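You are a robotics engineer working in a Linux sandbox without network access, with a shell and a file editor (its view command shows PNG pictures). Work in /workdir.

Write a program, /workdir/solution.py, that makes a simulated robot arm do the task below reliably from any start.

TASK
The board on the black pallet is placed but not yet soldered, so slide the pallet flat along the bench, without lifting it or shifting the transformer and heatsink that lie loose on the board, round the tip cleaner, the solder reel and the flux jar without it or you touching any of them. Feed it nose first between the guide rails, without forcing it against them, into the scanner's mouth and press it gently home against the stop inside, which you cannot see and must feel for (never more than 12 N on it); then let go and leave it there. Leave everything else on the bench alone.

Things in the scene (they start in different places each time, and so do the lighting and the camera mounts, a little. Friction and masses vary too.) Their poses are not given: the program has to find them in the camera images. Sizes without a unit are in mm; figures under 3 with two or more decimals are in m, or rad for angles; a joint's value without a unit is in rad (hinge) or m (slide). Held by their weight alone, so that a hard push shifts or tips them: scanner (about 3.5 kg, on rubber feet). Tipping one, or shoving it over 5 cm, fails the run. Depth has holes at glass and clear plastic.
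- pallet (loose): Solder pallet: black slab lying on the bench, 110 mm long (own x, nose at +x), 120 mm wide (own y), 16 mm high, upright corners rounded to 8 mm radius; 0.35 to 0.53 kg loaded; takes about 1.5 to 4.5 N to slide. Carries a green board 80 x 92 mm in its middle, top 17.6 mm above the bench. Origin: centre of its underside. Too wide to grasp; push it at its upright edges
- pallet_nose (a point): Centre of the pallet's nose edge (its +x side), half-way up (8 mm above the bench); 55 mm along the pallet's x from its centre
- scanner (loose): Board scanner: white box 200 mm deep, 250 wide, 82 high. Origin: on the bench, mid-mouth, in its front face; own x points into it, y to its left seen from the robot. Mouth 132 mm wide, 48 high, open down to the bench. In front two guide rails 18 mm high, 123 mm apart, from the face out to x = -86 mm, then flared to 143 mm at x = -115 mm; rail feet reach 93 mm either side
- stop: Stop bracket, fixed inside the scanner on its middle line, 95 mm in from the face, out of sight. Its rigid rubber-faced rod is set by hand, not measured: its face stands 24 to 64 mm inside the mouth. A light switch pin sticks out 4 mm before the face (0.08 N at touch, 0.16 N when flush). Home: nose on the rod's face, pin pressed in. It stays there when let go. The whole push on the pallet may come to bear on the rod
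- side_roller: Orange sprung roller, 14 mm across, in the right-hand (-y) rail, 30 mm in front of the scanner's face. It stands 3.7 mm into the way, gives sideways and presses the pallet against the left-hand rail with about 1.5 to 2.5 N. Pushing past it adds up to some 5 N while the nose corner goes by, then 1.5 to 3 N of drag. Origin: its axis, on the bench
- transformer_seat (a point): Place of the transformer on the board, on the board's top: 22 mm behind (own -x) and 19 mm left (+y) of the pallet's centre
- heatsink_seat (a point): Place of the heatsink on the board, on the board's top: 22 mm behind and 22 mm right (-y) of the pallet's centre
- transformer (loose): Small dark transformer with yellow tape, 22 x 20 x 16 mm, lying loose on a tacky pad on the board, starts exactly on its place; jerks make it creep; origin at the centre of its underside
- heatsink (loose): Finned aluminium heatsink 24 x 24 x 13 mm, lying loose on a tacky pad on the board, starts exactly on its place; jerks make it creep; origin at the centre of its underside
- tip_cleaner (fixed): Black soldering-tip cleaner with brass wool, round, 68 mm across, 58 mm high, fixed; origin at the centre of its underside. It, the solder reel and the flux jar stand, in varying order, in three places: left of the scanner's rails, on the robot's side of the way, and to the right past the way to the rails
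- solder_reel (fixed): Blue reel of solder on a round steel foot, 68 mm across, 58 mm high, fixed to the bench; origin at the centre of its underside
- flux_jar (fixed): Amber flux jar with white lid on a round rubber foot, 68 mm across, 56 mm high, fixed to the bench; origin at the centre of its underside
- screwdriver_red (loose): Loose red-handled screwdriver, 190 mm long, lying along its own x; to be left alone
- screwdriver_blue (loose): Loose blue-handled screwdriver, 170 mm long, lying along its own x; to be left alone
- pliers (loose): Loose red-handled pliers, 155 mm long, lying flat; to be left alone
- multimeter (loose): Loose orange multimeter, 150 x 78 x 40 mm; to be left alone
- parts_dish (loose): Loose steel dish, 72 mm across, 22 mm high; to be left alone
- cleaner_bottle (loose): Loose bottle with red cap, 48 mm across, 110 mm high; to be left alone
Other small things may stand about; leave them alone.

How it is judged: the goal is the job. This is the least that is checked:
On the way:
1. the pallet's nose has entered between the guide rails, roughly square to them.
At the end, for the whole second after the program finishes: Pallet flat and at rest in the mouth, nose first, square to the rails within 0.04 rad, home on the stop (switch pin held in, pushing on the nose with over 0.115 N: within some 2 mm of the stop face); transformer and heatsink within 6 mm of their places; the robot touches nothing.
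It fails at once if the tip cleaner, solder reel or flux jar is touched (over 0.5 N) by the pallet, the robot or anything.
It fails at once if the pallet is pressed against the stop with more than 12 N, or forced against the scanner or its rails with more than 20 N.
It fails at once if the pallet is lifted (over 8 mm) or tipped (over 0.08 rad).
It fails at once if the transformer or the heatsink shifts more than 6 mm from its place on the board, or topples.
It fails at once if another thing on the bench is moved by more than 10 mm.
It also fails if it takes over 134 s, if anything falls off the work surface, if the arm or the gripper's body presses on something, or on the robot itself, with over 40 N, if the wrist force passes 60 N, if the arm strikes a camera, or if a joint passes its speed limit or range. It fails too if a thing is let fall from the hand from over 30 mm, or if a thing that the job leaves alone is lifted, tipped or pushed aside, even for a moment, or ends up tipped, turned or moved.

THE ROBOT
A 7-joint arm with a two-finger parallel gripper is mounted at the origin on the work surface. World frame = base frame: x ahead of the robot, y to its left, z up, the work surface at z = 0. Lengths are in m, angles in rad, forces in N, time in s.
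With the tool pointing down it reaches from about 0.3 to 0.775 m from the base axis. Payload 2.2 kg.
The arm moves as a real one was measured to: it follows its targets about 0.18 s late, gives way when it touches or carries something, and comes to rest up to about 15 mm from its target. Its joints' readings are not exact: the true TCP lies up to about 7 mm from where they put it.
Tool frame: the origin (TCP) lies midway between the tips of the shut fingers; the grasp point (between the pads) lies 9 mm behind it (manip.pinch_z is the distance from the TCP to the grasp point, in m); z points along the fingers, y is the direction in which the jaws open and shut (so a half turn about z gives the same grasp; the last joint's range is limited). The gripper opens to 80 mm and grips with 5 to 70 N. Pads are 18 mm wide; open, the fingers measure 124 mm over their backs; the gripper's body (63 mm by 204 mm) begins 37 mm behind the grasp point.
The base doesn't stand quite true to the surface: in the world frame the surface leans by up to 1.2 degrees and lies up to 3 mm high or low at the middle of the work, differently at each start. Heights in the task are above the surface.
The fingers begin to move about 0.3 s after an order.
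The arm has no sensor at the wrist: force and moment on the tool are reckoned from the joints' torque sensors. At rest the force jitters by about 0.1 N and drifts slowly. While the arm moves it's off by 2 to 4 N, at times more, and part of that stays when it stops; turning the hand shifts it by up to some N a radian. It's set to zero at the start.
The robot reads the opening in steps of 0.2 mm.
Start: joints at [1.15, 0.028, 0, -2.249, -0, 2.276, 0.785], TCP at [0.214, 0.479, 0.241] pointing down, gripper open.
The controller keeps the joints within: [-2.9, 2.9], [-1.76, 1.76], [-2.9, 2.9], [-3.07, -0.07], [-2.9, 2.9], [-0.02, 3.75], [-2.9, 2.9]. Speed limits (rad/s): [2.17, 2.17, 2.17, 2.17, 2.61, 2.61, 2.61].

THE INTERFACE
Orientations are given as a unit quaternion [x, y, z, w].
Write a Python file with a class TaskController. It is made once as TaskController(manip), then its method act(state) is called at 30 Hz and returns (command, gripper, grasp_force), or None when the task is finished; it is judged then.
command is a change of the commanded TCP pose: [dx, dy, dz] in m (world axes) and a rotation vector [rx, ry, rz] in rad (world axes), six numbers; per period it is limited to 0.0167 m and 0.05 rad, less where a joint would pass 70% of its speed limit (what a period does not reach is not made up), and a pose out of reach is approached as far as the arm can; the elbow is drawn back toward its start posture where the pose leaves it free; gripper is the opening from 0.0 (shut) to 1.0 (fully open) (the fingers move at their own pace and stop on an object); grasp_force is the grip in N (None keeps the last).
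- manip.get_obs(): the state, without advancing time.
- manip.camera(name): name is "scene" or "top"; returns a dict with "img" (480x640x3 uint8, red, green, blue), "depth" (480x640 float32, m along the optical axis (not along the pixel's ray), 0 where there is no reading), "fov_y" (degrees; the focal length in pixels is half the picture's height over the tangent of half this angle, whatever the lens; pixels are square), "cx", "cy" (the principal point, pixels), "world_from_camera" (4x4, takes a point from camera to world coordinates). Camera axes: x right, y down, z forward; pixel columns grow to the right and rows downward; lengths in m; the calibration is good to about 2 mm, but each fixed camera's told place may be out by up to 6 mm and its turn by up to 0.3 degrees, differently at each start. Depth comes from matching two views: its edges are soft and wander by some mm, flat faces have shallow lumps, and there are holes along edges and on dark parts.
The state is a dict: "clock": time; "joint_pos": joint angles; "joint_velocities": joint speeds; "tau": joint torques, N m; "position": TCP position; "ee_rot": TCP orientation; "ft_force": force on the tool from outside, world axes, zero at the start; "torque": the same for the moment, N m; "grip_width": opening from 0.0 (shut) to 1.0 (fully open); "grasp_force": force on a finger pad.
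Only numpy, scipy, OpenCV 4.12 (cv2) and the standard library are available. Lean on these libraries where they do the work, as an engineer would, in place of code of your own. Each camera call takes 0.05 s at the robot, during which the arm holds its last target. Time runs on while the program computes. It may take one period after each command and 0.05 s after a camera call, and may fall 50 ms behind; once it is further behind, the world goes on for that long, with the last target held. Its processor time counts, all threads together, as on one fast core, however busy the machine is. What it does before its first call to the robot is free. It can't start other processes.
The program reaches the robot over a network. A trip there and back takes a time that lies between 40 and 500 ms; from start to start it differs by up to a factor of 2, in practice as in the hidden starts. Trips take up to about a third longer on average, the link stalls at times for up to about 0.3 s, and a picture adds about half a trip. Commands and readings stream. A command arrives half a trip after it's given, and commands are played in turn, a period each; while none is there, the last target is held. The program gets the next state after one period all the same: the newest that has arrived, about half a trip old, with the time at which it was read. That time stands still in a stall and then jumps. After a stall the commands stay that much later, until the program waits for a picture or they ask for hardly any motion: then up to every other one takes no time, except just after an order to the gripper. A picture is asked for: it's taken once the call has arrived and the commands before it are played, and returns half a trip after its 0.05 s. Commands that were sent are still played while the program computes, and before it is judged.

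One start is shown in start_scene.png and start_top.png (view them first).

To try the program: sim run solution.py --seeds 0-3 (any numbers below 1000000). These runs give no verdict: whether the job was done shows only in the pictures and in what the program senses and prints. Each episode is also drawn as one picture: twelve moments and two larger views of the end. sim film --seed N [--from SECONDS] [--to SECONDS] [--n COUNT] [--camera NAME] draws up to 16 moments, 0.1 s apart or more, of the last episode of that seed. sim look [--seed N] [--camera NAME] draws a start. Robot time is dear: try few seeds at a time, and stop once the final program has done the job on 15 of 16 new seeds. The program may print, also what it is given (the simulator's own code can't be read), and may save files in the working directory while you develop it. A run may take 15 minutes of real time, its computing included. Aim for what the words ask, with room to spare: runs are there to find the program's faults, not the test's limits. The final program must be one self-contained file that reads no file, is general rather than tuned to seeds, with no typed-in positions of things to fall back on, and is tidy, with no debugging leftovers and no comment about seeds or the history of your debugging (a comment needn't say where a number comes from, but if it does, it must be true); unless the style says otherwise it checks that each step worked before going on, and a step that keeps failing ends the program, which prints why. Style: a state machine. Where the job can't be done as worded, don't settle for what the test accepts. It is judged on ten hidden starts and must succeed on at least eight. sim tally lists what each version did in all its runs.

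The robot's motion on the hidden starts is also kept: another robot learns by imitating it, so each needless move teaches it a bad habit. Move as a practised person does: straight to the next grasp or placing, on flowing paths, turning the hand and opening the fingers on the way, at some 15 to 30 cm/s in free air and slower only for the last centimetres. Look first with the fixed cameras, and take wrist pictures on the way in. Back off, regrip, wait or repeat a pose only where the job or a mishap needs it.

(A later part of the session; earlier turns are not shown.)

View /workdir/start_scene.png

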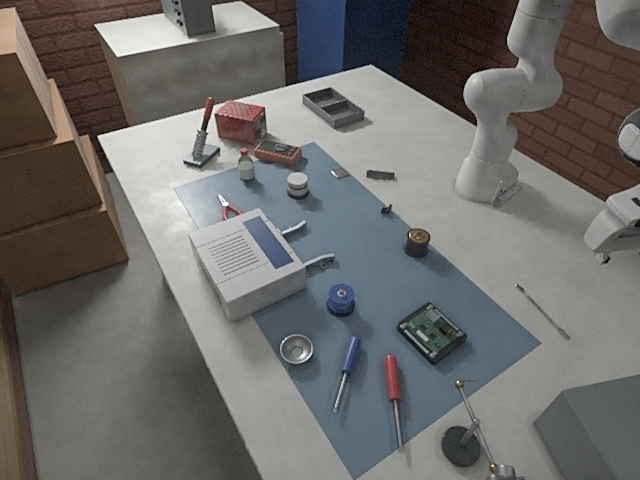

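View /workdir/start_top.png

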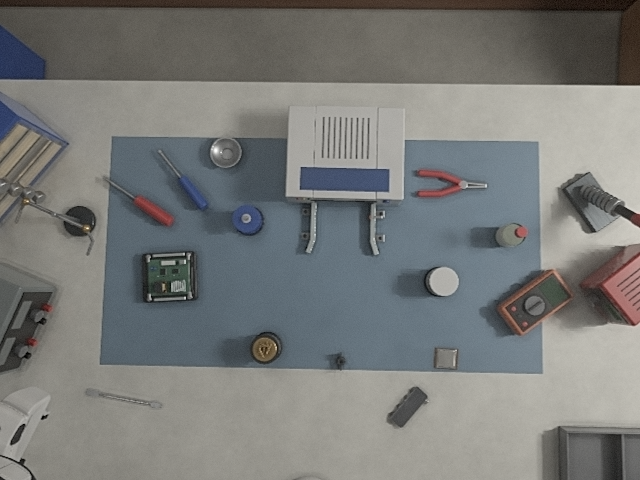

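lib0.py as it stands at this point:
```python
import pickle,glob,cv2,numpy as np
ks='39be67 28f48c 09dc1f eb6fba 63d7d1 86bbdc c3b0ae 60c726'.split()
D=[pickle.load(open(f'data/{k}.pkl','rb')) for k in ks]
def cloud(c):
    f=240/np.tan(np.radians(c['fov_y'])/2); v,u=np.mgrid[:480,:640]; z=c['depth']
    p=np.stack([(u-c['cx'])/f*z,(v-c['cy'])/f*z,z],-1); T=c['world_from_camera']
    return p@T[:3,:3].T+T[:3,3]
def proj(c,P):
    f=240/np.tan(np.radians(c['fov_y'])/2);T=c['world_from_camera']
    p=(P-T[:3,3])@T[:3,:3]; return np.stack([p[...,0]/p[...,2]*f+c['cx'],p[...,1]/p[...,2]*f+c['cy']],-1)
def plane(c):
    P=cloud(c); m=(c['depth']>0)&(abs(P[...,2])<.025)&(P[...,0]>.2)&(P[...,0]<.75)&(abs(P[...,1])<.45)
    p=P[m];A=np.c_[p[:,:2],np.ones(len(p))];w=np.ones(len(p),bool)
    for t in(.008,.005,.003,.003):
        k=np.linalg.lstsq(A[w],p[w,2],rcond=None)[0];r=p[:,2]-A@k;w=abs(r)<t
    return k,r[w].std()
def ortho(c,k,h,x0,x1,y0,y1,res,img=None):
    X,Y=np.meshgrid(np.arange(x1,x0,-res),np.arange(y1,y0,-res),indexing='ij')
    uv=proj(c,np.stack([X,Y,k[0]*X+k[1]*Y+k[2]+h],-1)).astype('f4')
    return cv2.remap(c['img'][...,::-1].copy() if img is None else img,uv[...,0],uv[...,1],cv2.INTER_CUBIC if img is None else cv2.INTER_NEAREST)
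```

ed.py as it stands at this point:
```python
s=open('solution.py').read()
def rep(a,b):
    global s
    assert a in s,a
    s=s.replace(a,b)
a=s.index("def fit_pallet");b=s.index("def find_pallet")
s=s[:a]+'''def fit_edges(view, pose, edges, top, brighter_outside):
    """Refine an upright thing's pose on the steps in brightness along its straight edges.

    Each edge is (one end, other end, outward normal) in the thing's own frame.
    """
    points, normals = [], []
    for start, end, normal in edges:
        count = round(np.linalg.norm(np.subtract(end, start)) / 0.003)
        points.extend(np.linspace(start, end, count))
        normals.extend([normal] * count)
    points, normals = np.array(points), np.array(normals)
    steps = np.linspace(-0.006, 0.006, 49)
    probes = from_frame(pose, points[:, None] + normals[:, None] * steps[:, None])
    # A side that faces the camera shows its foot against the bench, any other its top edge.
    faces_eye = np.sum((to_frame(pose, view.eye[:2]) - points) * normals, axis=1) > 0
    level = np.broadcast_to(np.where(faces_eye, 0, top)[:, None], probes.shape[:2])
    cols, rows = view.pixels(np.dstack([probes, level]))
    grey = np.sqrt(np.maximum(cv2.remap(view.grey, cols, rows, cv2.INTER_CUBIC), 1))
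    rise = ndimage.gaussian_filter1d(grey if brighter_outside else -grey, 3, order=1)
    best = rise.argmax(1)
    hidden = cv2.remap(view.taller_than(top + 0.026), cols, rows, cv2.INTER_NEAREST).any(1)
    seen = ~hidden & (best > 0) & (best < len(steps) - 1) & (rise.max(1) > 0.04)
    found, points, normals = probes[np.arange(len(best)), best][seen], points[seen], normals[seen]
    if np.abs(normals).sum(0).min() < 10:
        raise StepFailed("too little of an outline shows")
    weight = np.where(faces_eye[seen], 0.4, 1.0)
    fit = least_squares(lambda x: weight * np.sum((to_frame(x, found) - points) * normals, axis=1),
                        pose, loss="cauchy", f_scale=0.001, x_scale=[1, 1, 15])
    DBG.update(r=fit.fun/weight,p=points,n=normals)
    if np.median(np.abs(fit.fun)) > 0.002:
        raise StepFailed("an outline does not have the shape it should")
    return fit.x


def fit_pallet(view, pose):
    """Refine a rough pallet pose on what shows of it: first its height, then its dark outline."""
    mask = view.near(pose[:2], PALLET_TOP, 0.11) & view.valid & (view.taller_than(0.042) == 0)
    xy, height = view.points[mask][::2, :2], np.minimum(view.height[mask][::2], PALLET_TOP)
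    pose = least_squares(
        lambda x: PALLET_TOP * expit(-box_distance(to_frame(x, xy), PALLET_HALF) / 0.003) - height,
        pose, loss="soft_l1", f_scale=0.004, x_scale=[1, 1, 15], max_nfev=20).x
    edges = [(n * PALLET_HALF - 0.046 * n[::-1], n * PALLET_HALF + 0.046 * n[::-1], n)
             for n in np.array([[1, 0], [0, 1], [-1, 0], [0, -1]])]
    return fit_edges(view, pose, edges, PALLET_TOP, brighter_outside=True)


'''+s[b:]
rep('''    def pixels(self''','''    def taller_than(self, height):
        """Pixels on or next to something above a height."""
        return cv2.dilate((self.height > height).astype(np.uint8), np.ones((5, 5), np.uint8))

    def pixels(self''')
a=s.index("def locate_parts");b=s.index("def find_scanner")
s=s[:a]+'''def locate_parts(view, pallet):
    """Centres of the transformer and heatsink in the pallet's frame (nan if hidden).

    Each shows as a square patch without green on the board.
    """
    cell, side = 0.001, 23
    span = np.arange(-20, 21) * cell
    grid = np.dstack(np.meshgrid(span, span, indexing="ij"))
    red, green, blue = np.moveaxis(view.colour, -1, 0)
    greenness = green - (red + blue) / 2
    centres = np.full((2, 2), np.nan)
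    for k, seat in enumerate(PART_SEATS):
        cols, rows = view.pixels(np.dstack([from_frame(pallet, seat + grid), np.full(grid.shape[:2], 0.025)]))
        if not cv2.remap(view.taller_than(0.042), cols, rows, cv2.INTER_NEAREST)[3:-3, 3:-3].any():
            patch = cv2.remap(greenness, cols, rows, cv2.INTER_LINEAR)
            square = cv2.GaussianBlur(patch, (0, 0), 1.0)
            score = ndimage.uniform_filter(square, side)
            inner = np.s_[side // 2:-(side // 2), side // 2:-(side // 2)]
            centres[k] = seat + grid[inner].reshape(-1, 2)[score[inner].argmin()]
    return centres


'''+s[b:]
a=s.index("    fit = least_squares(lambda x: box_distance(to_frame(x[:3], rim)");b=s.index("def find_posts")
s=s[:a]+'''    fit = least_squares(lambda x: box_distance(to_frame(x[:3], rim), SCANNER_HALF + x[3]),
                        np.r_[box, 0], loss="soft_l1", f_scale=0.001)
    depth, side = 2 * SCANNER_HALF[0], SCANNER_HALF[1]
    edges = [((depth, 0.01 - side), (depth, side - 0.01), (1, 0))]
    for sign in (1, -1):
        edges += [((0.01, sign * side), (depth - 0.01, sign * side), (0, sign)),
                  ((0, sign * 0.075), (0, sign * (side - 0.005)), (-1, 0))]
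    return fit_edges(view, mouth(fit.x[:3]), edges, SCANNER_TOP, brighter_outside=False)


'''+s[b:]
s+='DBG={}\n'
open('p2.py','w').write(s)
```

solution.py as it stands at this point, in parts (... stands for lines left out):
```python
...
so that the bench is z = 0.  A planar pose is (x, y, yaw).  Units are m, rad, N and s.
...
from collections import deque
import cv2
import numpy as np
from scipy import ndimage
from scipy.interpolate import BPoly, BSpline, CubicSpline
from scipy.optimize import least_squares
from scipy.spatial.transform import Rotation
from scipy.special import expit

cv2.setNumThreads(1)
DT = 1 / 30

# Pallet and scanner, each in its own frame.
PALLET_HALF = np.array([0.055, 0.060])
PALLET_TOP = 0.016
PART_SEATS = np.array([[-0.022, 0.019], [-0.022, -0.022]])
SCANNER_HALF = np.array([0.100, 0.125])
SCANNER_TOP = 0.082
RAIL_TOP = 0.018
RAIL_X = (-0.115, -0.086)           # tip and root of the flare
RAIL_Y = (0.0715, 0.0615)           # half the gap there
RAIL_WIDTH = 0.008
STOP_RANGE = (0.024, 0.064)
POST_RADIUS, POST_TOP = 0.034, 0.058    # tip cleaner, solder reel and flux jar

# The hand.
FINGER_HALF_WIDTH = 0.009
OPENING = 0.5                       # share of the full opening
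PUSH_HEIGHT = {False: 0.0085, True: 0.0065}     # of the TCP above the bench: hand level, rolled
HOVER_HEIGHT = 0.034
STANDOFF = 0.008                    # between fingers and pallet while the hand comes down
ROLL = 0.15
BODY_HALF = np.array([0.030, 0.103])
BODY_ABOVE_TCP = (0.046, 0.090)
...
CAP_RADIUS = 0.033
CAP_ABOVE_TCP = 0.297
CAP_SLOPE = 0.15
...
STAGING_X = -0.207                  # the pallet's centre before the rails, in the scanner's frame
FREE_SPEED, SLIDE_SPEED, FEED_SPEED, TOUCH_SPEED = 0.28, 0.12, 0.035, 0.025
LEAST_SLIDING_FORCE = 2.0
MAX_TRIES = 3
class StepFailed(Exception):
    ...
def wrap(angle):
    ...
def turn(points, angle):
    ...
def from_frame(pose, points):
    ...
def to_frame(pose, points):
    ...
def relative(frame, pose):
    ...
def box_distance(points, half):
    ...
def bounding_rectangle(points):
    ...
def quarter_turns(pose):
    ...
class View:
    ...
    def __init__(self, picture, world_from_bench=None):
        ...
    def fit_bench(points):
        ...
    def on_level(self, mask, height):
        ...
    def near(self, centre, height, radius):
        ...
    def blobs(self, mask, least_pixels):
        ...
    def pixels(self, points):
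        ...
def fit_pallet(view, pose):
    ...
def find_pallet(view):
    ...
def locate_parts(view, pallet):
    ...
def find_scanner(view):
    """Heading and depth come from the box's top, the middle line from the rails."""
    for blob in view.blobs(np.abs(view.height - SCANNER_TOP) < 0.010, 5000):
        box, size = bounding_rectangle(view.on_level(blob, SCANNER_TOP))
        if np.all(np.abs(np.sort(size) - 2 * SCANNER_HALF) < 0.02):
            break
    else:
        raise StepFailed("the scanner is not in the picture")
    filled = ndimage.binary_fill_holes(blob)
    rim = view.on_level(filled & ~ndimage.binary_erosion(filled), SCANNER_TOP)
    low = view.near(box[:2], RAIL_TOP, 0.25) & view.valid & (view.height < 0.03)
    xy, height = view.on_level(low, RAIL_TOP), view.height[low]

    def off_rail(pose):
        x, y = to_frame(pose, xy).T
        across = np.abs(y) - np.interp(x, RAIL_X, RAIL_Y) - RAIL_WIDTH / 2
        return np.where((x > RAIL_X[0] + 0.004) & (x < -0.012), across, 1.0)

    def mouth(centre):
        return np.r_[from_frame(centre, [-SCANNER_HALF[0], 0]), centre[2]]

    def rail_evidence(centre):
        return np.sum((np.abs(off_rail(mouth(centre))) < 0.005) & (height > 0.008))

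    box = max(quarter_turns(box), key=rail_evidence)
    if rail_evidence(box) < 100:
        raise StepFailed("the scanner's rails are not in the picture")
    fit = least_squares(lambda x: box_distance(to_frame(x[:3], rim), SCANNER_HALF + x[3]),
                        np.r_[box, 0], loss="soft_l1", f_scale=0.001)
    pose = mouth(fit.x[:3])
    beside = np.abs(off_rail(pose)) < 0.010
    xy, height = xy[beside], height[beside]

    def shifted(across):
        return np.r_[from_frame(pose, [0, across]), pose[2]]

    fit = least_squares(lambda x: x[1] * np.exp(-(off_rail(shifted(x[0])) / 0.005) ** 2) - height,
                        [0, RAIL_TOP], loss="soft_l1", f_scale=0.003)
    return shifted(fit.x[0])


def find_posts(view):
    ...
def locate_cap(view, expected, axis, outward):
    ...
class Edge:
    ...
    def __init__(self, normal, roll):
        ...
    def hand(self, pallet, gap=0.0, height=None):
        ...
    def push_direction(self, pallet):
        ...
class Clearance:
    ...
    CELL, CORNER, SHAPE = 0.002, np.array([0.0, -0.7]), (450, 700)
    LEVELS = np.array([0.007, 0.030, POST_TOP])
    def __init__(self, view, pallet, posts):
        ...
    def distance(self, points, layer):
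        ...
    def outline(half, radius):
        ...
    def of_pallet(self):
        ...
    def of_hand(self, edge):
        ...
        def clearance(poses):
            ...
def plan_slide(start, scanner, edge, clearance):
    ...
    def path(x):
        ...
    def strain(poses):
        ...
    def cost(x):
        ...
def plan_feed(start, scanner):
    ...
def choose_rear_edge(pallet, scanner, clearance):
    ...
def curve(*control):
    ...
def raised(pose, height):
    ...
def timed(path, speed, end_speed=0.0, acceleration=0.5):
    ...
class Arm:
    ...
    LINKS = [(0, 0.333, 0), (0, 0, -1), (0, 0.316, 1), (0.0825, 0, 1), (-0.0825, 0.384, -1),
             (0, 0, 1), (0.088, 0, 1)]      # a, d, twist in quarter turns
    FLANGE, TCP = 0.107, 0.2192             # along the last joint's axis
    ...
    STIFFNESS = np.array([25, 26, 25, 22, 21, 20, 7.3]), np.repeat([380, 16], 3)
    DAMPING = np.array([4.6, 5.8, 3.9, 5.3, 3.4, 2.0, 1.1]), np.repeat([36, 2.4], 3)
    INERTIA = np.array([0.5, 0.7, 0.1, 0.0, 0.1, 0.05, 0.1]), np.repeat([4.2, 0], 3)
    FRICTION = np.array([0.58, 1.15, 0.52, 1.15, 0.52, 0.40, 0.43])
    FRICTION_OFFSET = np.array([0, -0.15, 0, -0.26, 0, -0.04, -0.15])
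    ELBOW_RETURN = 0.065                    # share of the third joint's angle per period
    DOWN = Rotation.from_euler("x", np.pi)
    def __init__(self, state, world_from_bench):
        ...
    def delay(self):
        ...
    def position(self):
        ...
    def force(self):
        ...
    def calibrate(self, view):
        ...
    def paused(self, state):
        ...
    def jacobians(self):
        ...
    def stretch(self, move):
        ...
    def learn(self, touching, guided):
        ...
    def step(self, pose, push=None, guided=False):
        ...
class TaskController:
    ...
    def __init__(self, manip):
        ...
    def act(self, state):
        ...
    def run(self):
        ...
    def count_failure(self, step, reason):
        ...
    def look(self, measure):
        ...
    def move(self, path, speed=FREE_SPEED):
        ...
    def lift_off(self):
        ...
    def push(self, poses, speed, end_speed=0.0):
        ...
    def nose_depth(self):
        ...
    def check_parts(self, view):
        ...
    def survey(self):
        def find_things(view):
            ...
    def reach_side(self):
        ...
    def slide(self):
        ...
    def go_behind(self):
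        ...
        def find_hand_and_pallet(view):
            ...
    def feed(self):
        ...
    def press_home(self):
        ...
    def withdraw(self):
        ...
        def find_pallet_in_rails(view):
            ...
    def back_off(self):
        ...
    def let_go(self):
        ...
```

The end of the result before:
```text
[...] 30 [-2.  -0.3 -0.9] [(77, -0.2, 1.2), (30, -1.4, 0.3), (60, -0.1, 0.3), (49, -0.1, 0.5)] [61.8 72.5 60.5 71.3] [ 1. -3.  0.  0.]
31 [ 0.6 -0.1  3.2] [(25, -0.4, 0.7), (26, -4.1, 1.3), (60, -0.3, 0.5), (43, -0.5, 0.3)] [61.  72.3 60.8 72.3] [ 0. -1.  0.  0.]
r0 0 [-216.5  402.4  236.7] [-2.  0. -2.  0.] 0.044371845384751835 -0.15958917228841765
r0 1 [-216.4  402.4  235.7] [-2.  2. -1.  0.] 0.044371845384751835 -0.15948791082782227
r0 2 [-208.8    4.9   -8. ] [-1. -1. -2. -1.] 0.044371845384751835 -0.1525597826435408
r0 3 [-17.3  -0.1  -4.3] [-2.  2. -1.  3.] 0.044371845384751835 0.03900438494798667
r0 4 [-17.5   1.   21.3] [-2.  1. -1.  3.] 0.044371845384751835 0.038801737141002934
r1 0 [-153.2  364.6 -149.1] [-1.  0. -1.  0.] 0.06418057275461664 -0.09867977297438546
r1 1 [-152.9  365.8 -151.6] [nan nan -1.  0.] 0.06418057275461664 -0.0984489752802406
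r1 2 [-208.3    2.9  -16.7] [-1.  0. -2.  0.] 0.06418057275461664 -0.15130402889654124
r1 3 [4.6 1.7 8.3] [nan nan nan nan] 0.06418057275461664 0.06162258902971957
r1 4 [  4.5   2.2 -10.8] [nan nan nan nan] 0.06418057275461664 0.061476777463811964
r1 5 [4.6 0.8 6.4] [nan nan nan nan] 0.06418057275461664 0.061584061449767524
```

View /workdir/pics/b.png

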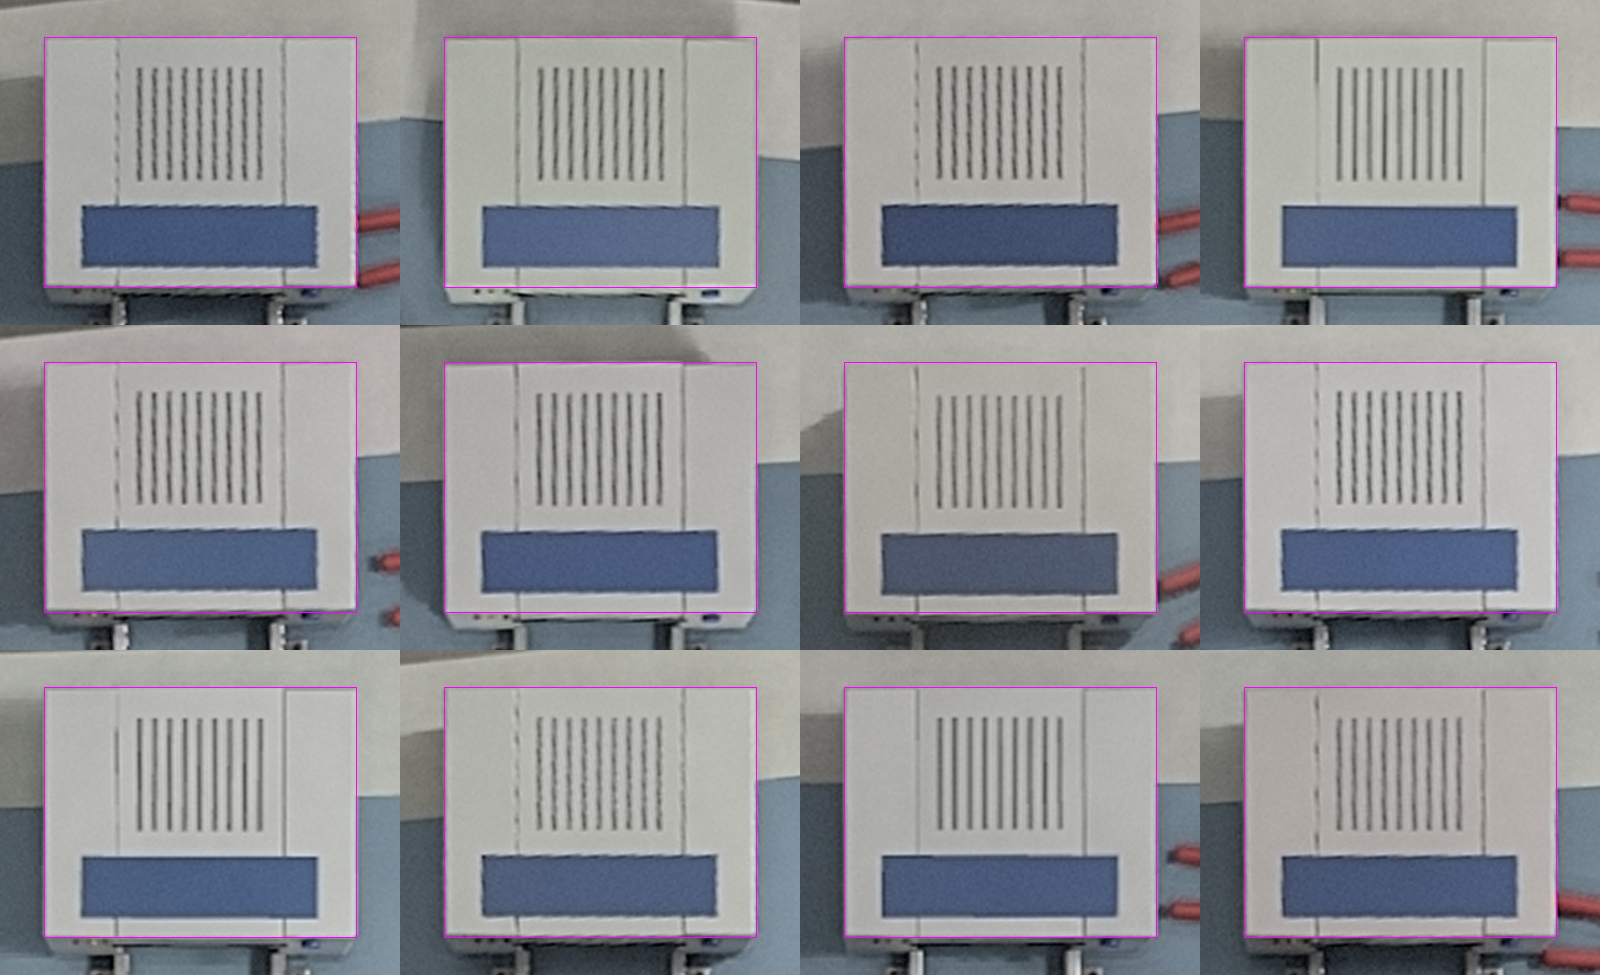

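```bash
cd /workdir; cat > t9.py <<'E'
import pickle
from p2 import *
ims=[]
for k in('r0','r1'):
    d=pickle.load(open(f'data/{k}.pk','rb'));W=d['bench'];s=find_scanner(View(d['pics'][0][1]));nose=max(l['nose'] for l in d['log'] if l['name']=='press_home')
    for n,(i,c,st) in enumerate(d['pics'][3:5]):
        v=View(c,W);p=fit_pallet(v,np.r_[from_frame(s,[nose-.055,0]),s[2]])
        X,Y=np.meshgrid(np.arange(.01,-.1,-.0002),np.arange(.085,-.085,-.0002),indexing='ij')
        im=np.clip(cv2.remap(v.colour[...,::-1].copy(),*v.pixels(np.dstack([from_frame(s,np.dstack([X,Y])),X*0+.016])),2)*1.4,0,255).astype('u1')
        f=to_frame(s,from_frame(p,DBG['p']+DBG['n']*DBG['r'][:,None]))
        for x,y in f: cv2.circle(im,(int((.085-y)/.0002),int((.01-x)/.0002)),3,(0,0,255),-1)
        ims.append(im)
cv2.imwrite('pics/b.png',np.vstack([np.hstack(ims[:2]),np.hstack(ims[2:])]))
E
python3 t9.py
```

View /workdir/pics/b.png

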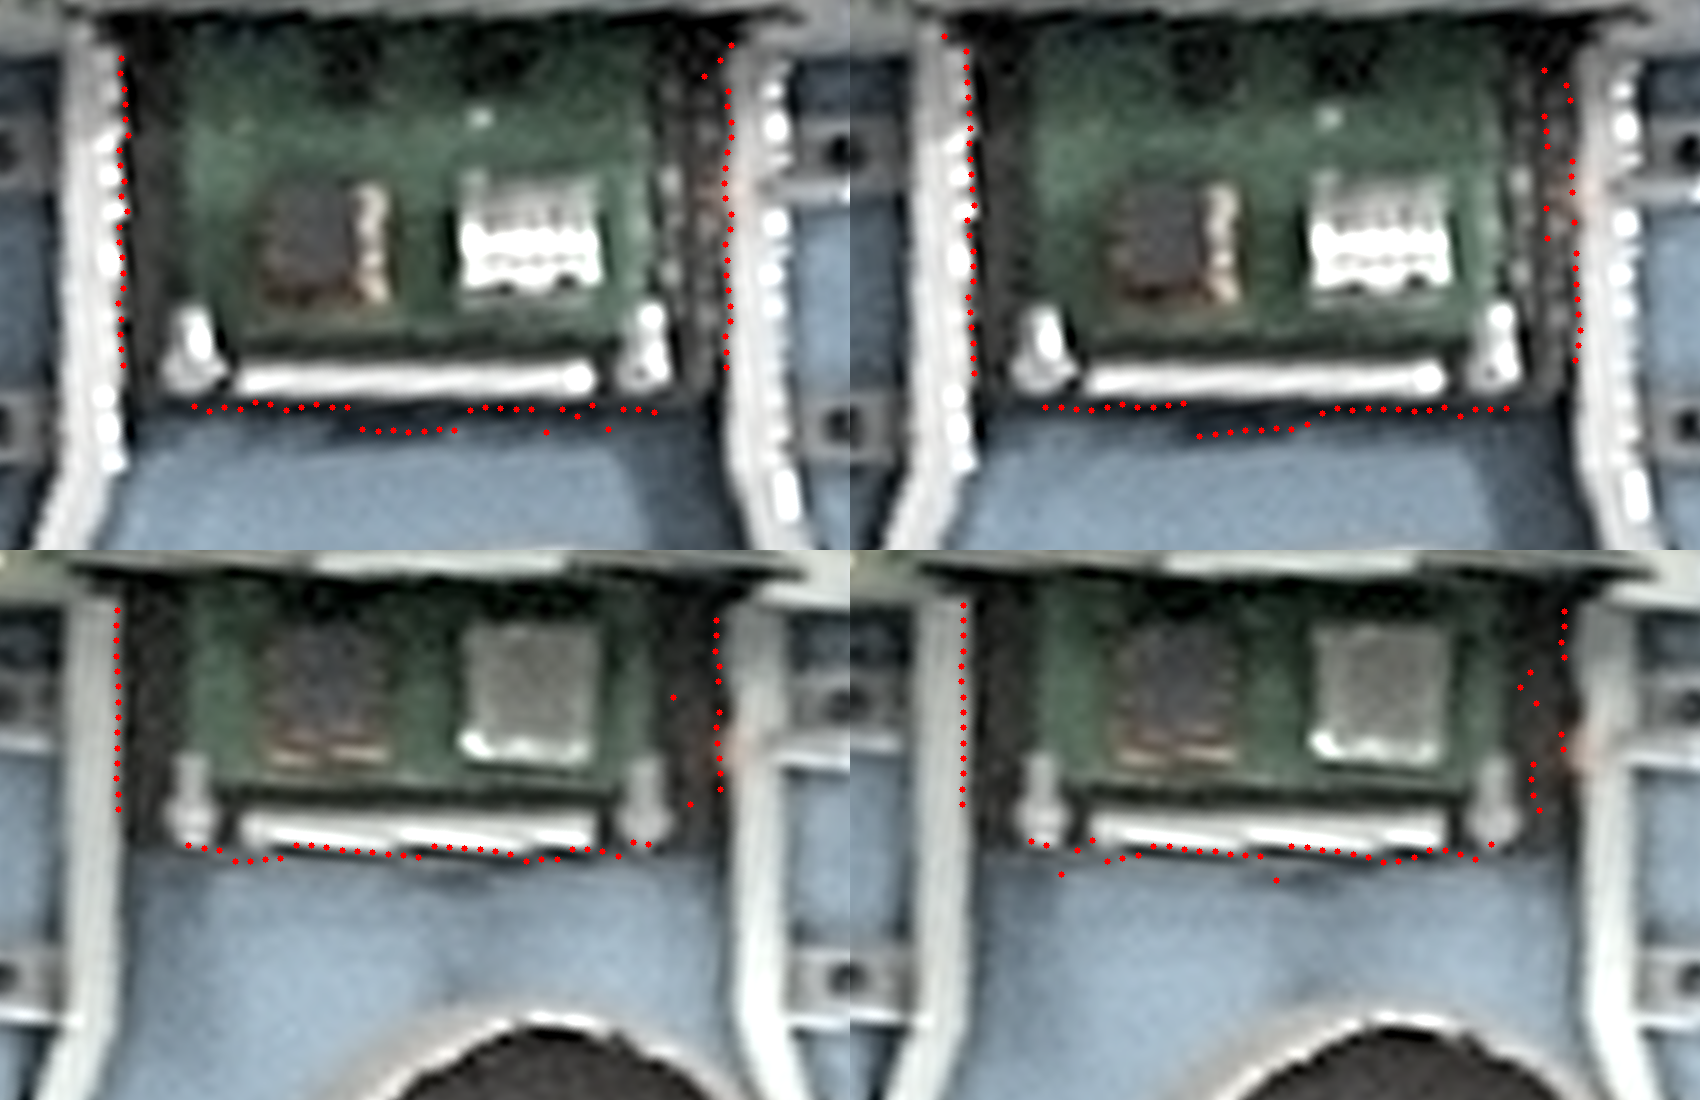

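```bash
cd /workdir; cat > ed.py <<'E'
s=open('p2.py').read()
def rep(a,b):
    global s
    assert a in s,a
    s=s.replace(a,b)
rep('''    Each edge is (one end, other end, outward normal) in the thing's own frame.
    """
    points, normals = [], []
    for start, end, normal in edges:''','''    Each edge is (one end, other end, outward normal, height of its foot) in the thing's frame.
    """
    points, normals, feet = [], [], []
    for start, end, normal, foot in edges:''')
rep('''    points, normals = np.array(points), np.array(normals)
''','''        feet.extend([foot] * count)
    points, normals, feet = np.array(points), np.array(normals), np.array(feet)
''')
rep("np.where(faces_eye, 0, top)","np.where(faces_eye, feet, top)")
rep("shows its foot against the bench, any","shows its foot, any")
rep("np.where(faces_eye[seen], 0.4, 1.0)","np.where(faces_eye & (feet < top), 0.4, 1.0)[seen]")
rep("0.046 * n[::-1], n)\n","0.046 * n[::-1], n, 0)\n")
rep('''    return fit_edges(view, pose, edges, PALLET_TOP, brighter_outside=True)''','''    edges += [((sign * BAR_X, -0.032), (sign * BAR_X, 0.032), (sign, 0), PALLET_TOP) for sign in (1, -1)]
    for _ in range(2):
        pose = fit_edges(view, pose, edges, PALLET_TOP, brighter_outside=True)
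    return pose''')
rep("PART_SEATS =","BAR_X = 0.0455                      # inner edges of the bright bars before and behind the board\nPART_SEATS =")
rep("side - 0.01), (1, 0))]","side - 0.01), (1, 0), 0)]");rep("(0, sign)),","(0, sign), 0),");rep("(-1, 0))]","(-1, 0), 0)]")
rep("Heading and depth come from the box's top, the middle line from the rails.","The scanner is the box of the right size; its rails show which side is the front.")
rep("RAIL_WIDTH = 0.008","RAIL_WIDTH = 0.010")
open('p2.py','w').write(s)
E
python3 ed.py; cat > t10.py <<'E'
import pickle,glob
from lib0 import D
from p2 import *
np.set_printoptions(suppress=True,linewidth=200,precision=1)
C=[d['top'] for d in D]+[pickle.load(open(f,'rb')) for f in sorted(glob.glob('first/*'))]
def rs():
    r,p,n=DBG['r'],DBG['p'],DBG['n'];k=(p*n).sum(1).round(4);return np.array([np.median(r[m]) if (m:=((n==a).all(1)&(k==b))).any() else np.nan for a,b in(([1,0],.055),([-1,0],.055),([1,0],BAR_X),([-1,0],BAR_X),([0,1],.06),([0,-1],.06))])*1e3
A=[]
for c in C: find_pallet(View(c));A.append(rs())
print(np.median(A,0),np.std(A,0))
for k in('r0','r1'):
    d=pickle.load(open(f'data/{k}.pk','rb'));W=d['bench'];s=find_scanner(View(d['pics'][0][1]));nose=max(l['nose'] for l in d['log'] if l['name']=='press_home')
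    for n,(i,c,st) in enumerate(d['pics']):
        v=View(c,W);p=find_pallet(v) if n<2 else fit_pallet(v,d['route'][-1] if n==2 else np.r_[from_frame(s,[nose-.055,0]),s[2]])
        print(k,n,relative(s,p)*1e3,(locate_parts(v,p)-PART_SEATS).ravel()*1e3,rs())
E
python3 t10.py
```

```text
[ 0.7  0.3 -0.   0.2 -0.  -0.1] [1.  0.4 0.2 0.2 0.8 2.1]
r0 0 [-216.9  402.3  237.2] [-1.  0. -1.  0.] [ 0.5  0.5 -0.   0.3  0.5  0.5]
r0 1 [-216.8  401.8  237.4] [-2.  2. -1.  0.] [ 0.7  0.3 -0.2  0.3  nan  0.1]
r0 2 [-209.2    5.1   -4.7] [ 0. -2. -1. -1.] [ 0.3  0.7 -0.2  0.2  1.2  0.3]
r0 3 [-17.1   0.1   2.2] [-2.  2. -1.  3.] [ nan -0.1  nan  0.   0.5  0.5]
r0 4 [-17.1   0.    2.8] [-3.  2. -1.  3.] [ nan -0.   nan -0.1  0.5  0.5]
r1 0 [-153.4  364.7 -151. ] [-1.  0. -1.  0.] [ 1.2  0.7 -0.   0.  -0.2 -0.3]
r1 1 [-153.2  365.8 -153.2] [nan nan  0.  0.] [ 1.3  0.5 -0.   0.2  nan -0. ]
r1 2 [-209.     2.9  -18.8] [ 0.  0. -1.  0.] [ 0.8 -0.5 -0.7  1.1 -0.2 -0. ]
r1 3 [3.6 0.6 2.4] [nan nan nan nan] [ nan -0.8  nan  0.   0.4  0.6]
r1 4 [3.5 0.6 2. ] [nan nan nan nan] [ nan -1.1  nan  0.3  0.3  0.6]
r1 5 [ 3.6  0.5 -4.8] [nan nan nan nan] [ nan -1.   nan  0.2  0.3  0.5]
```

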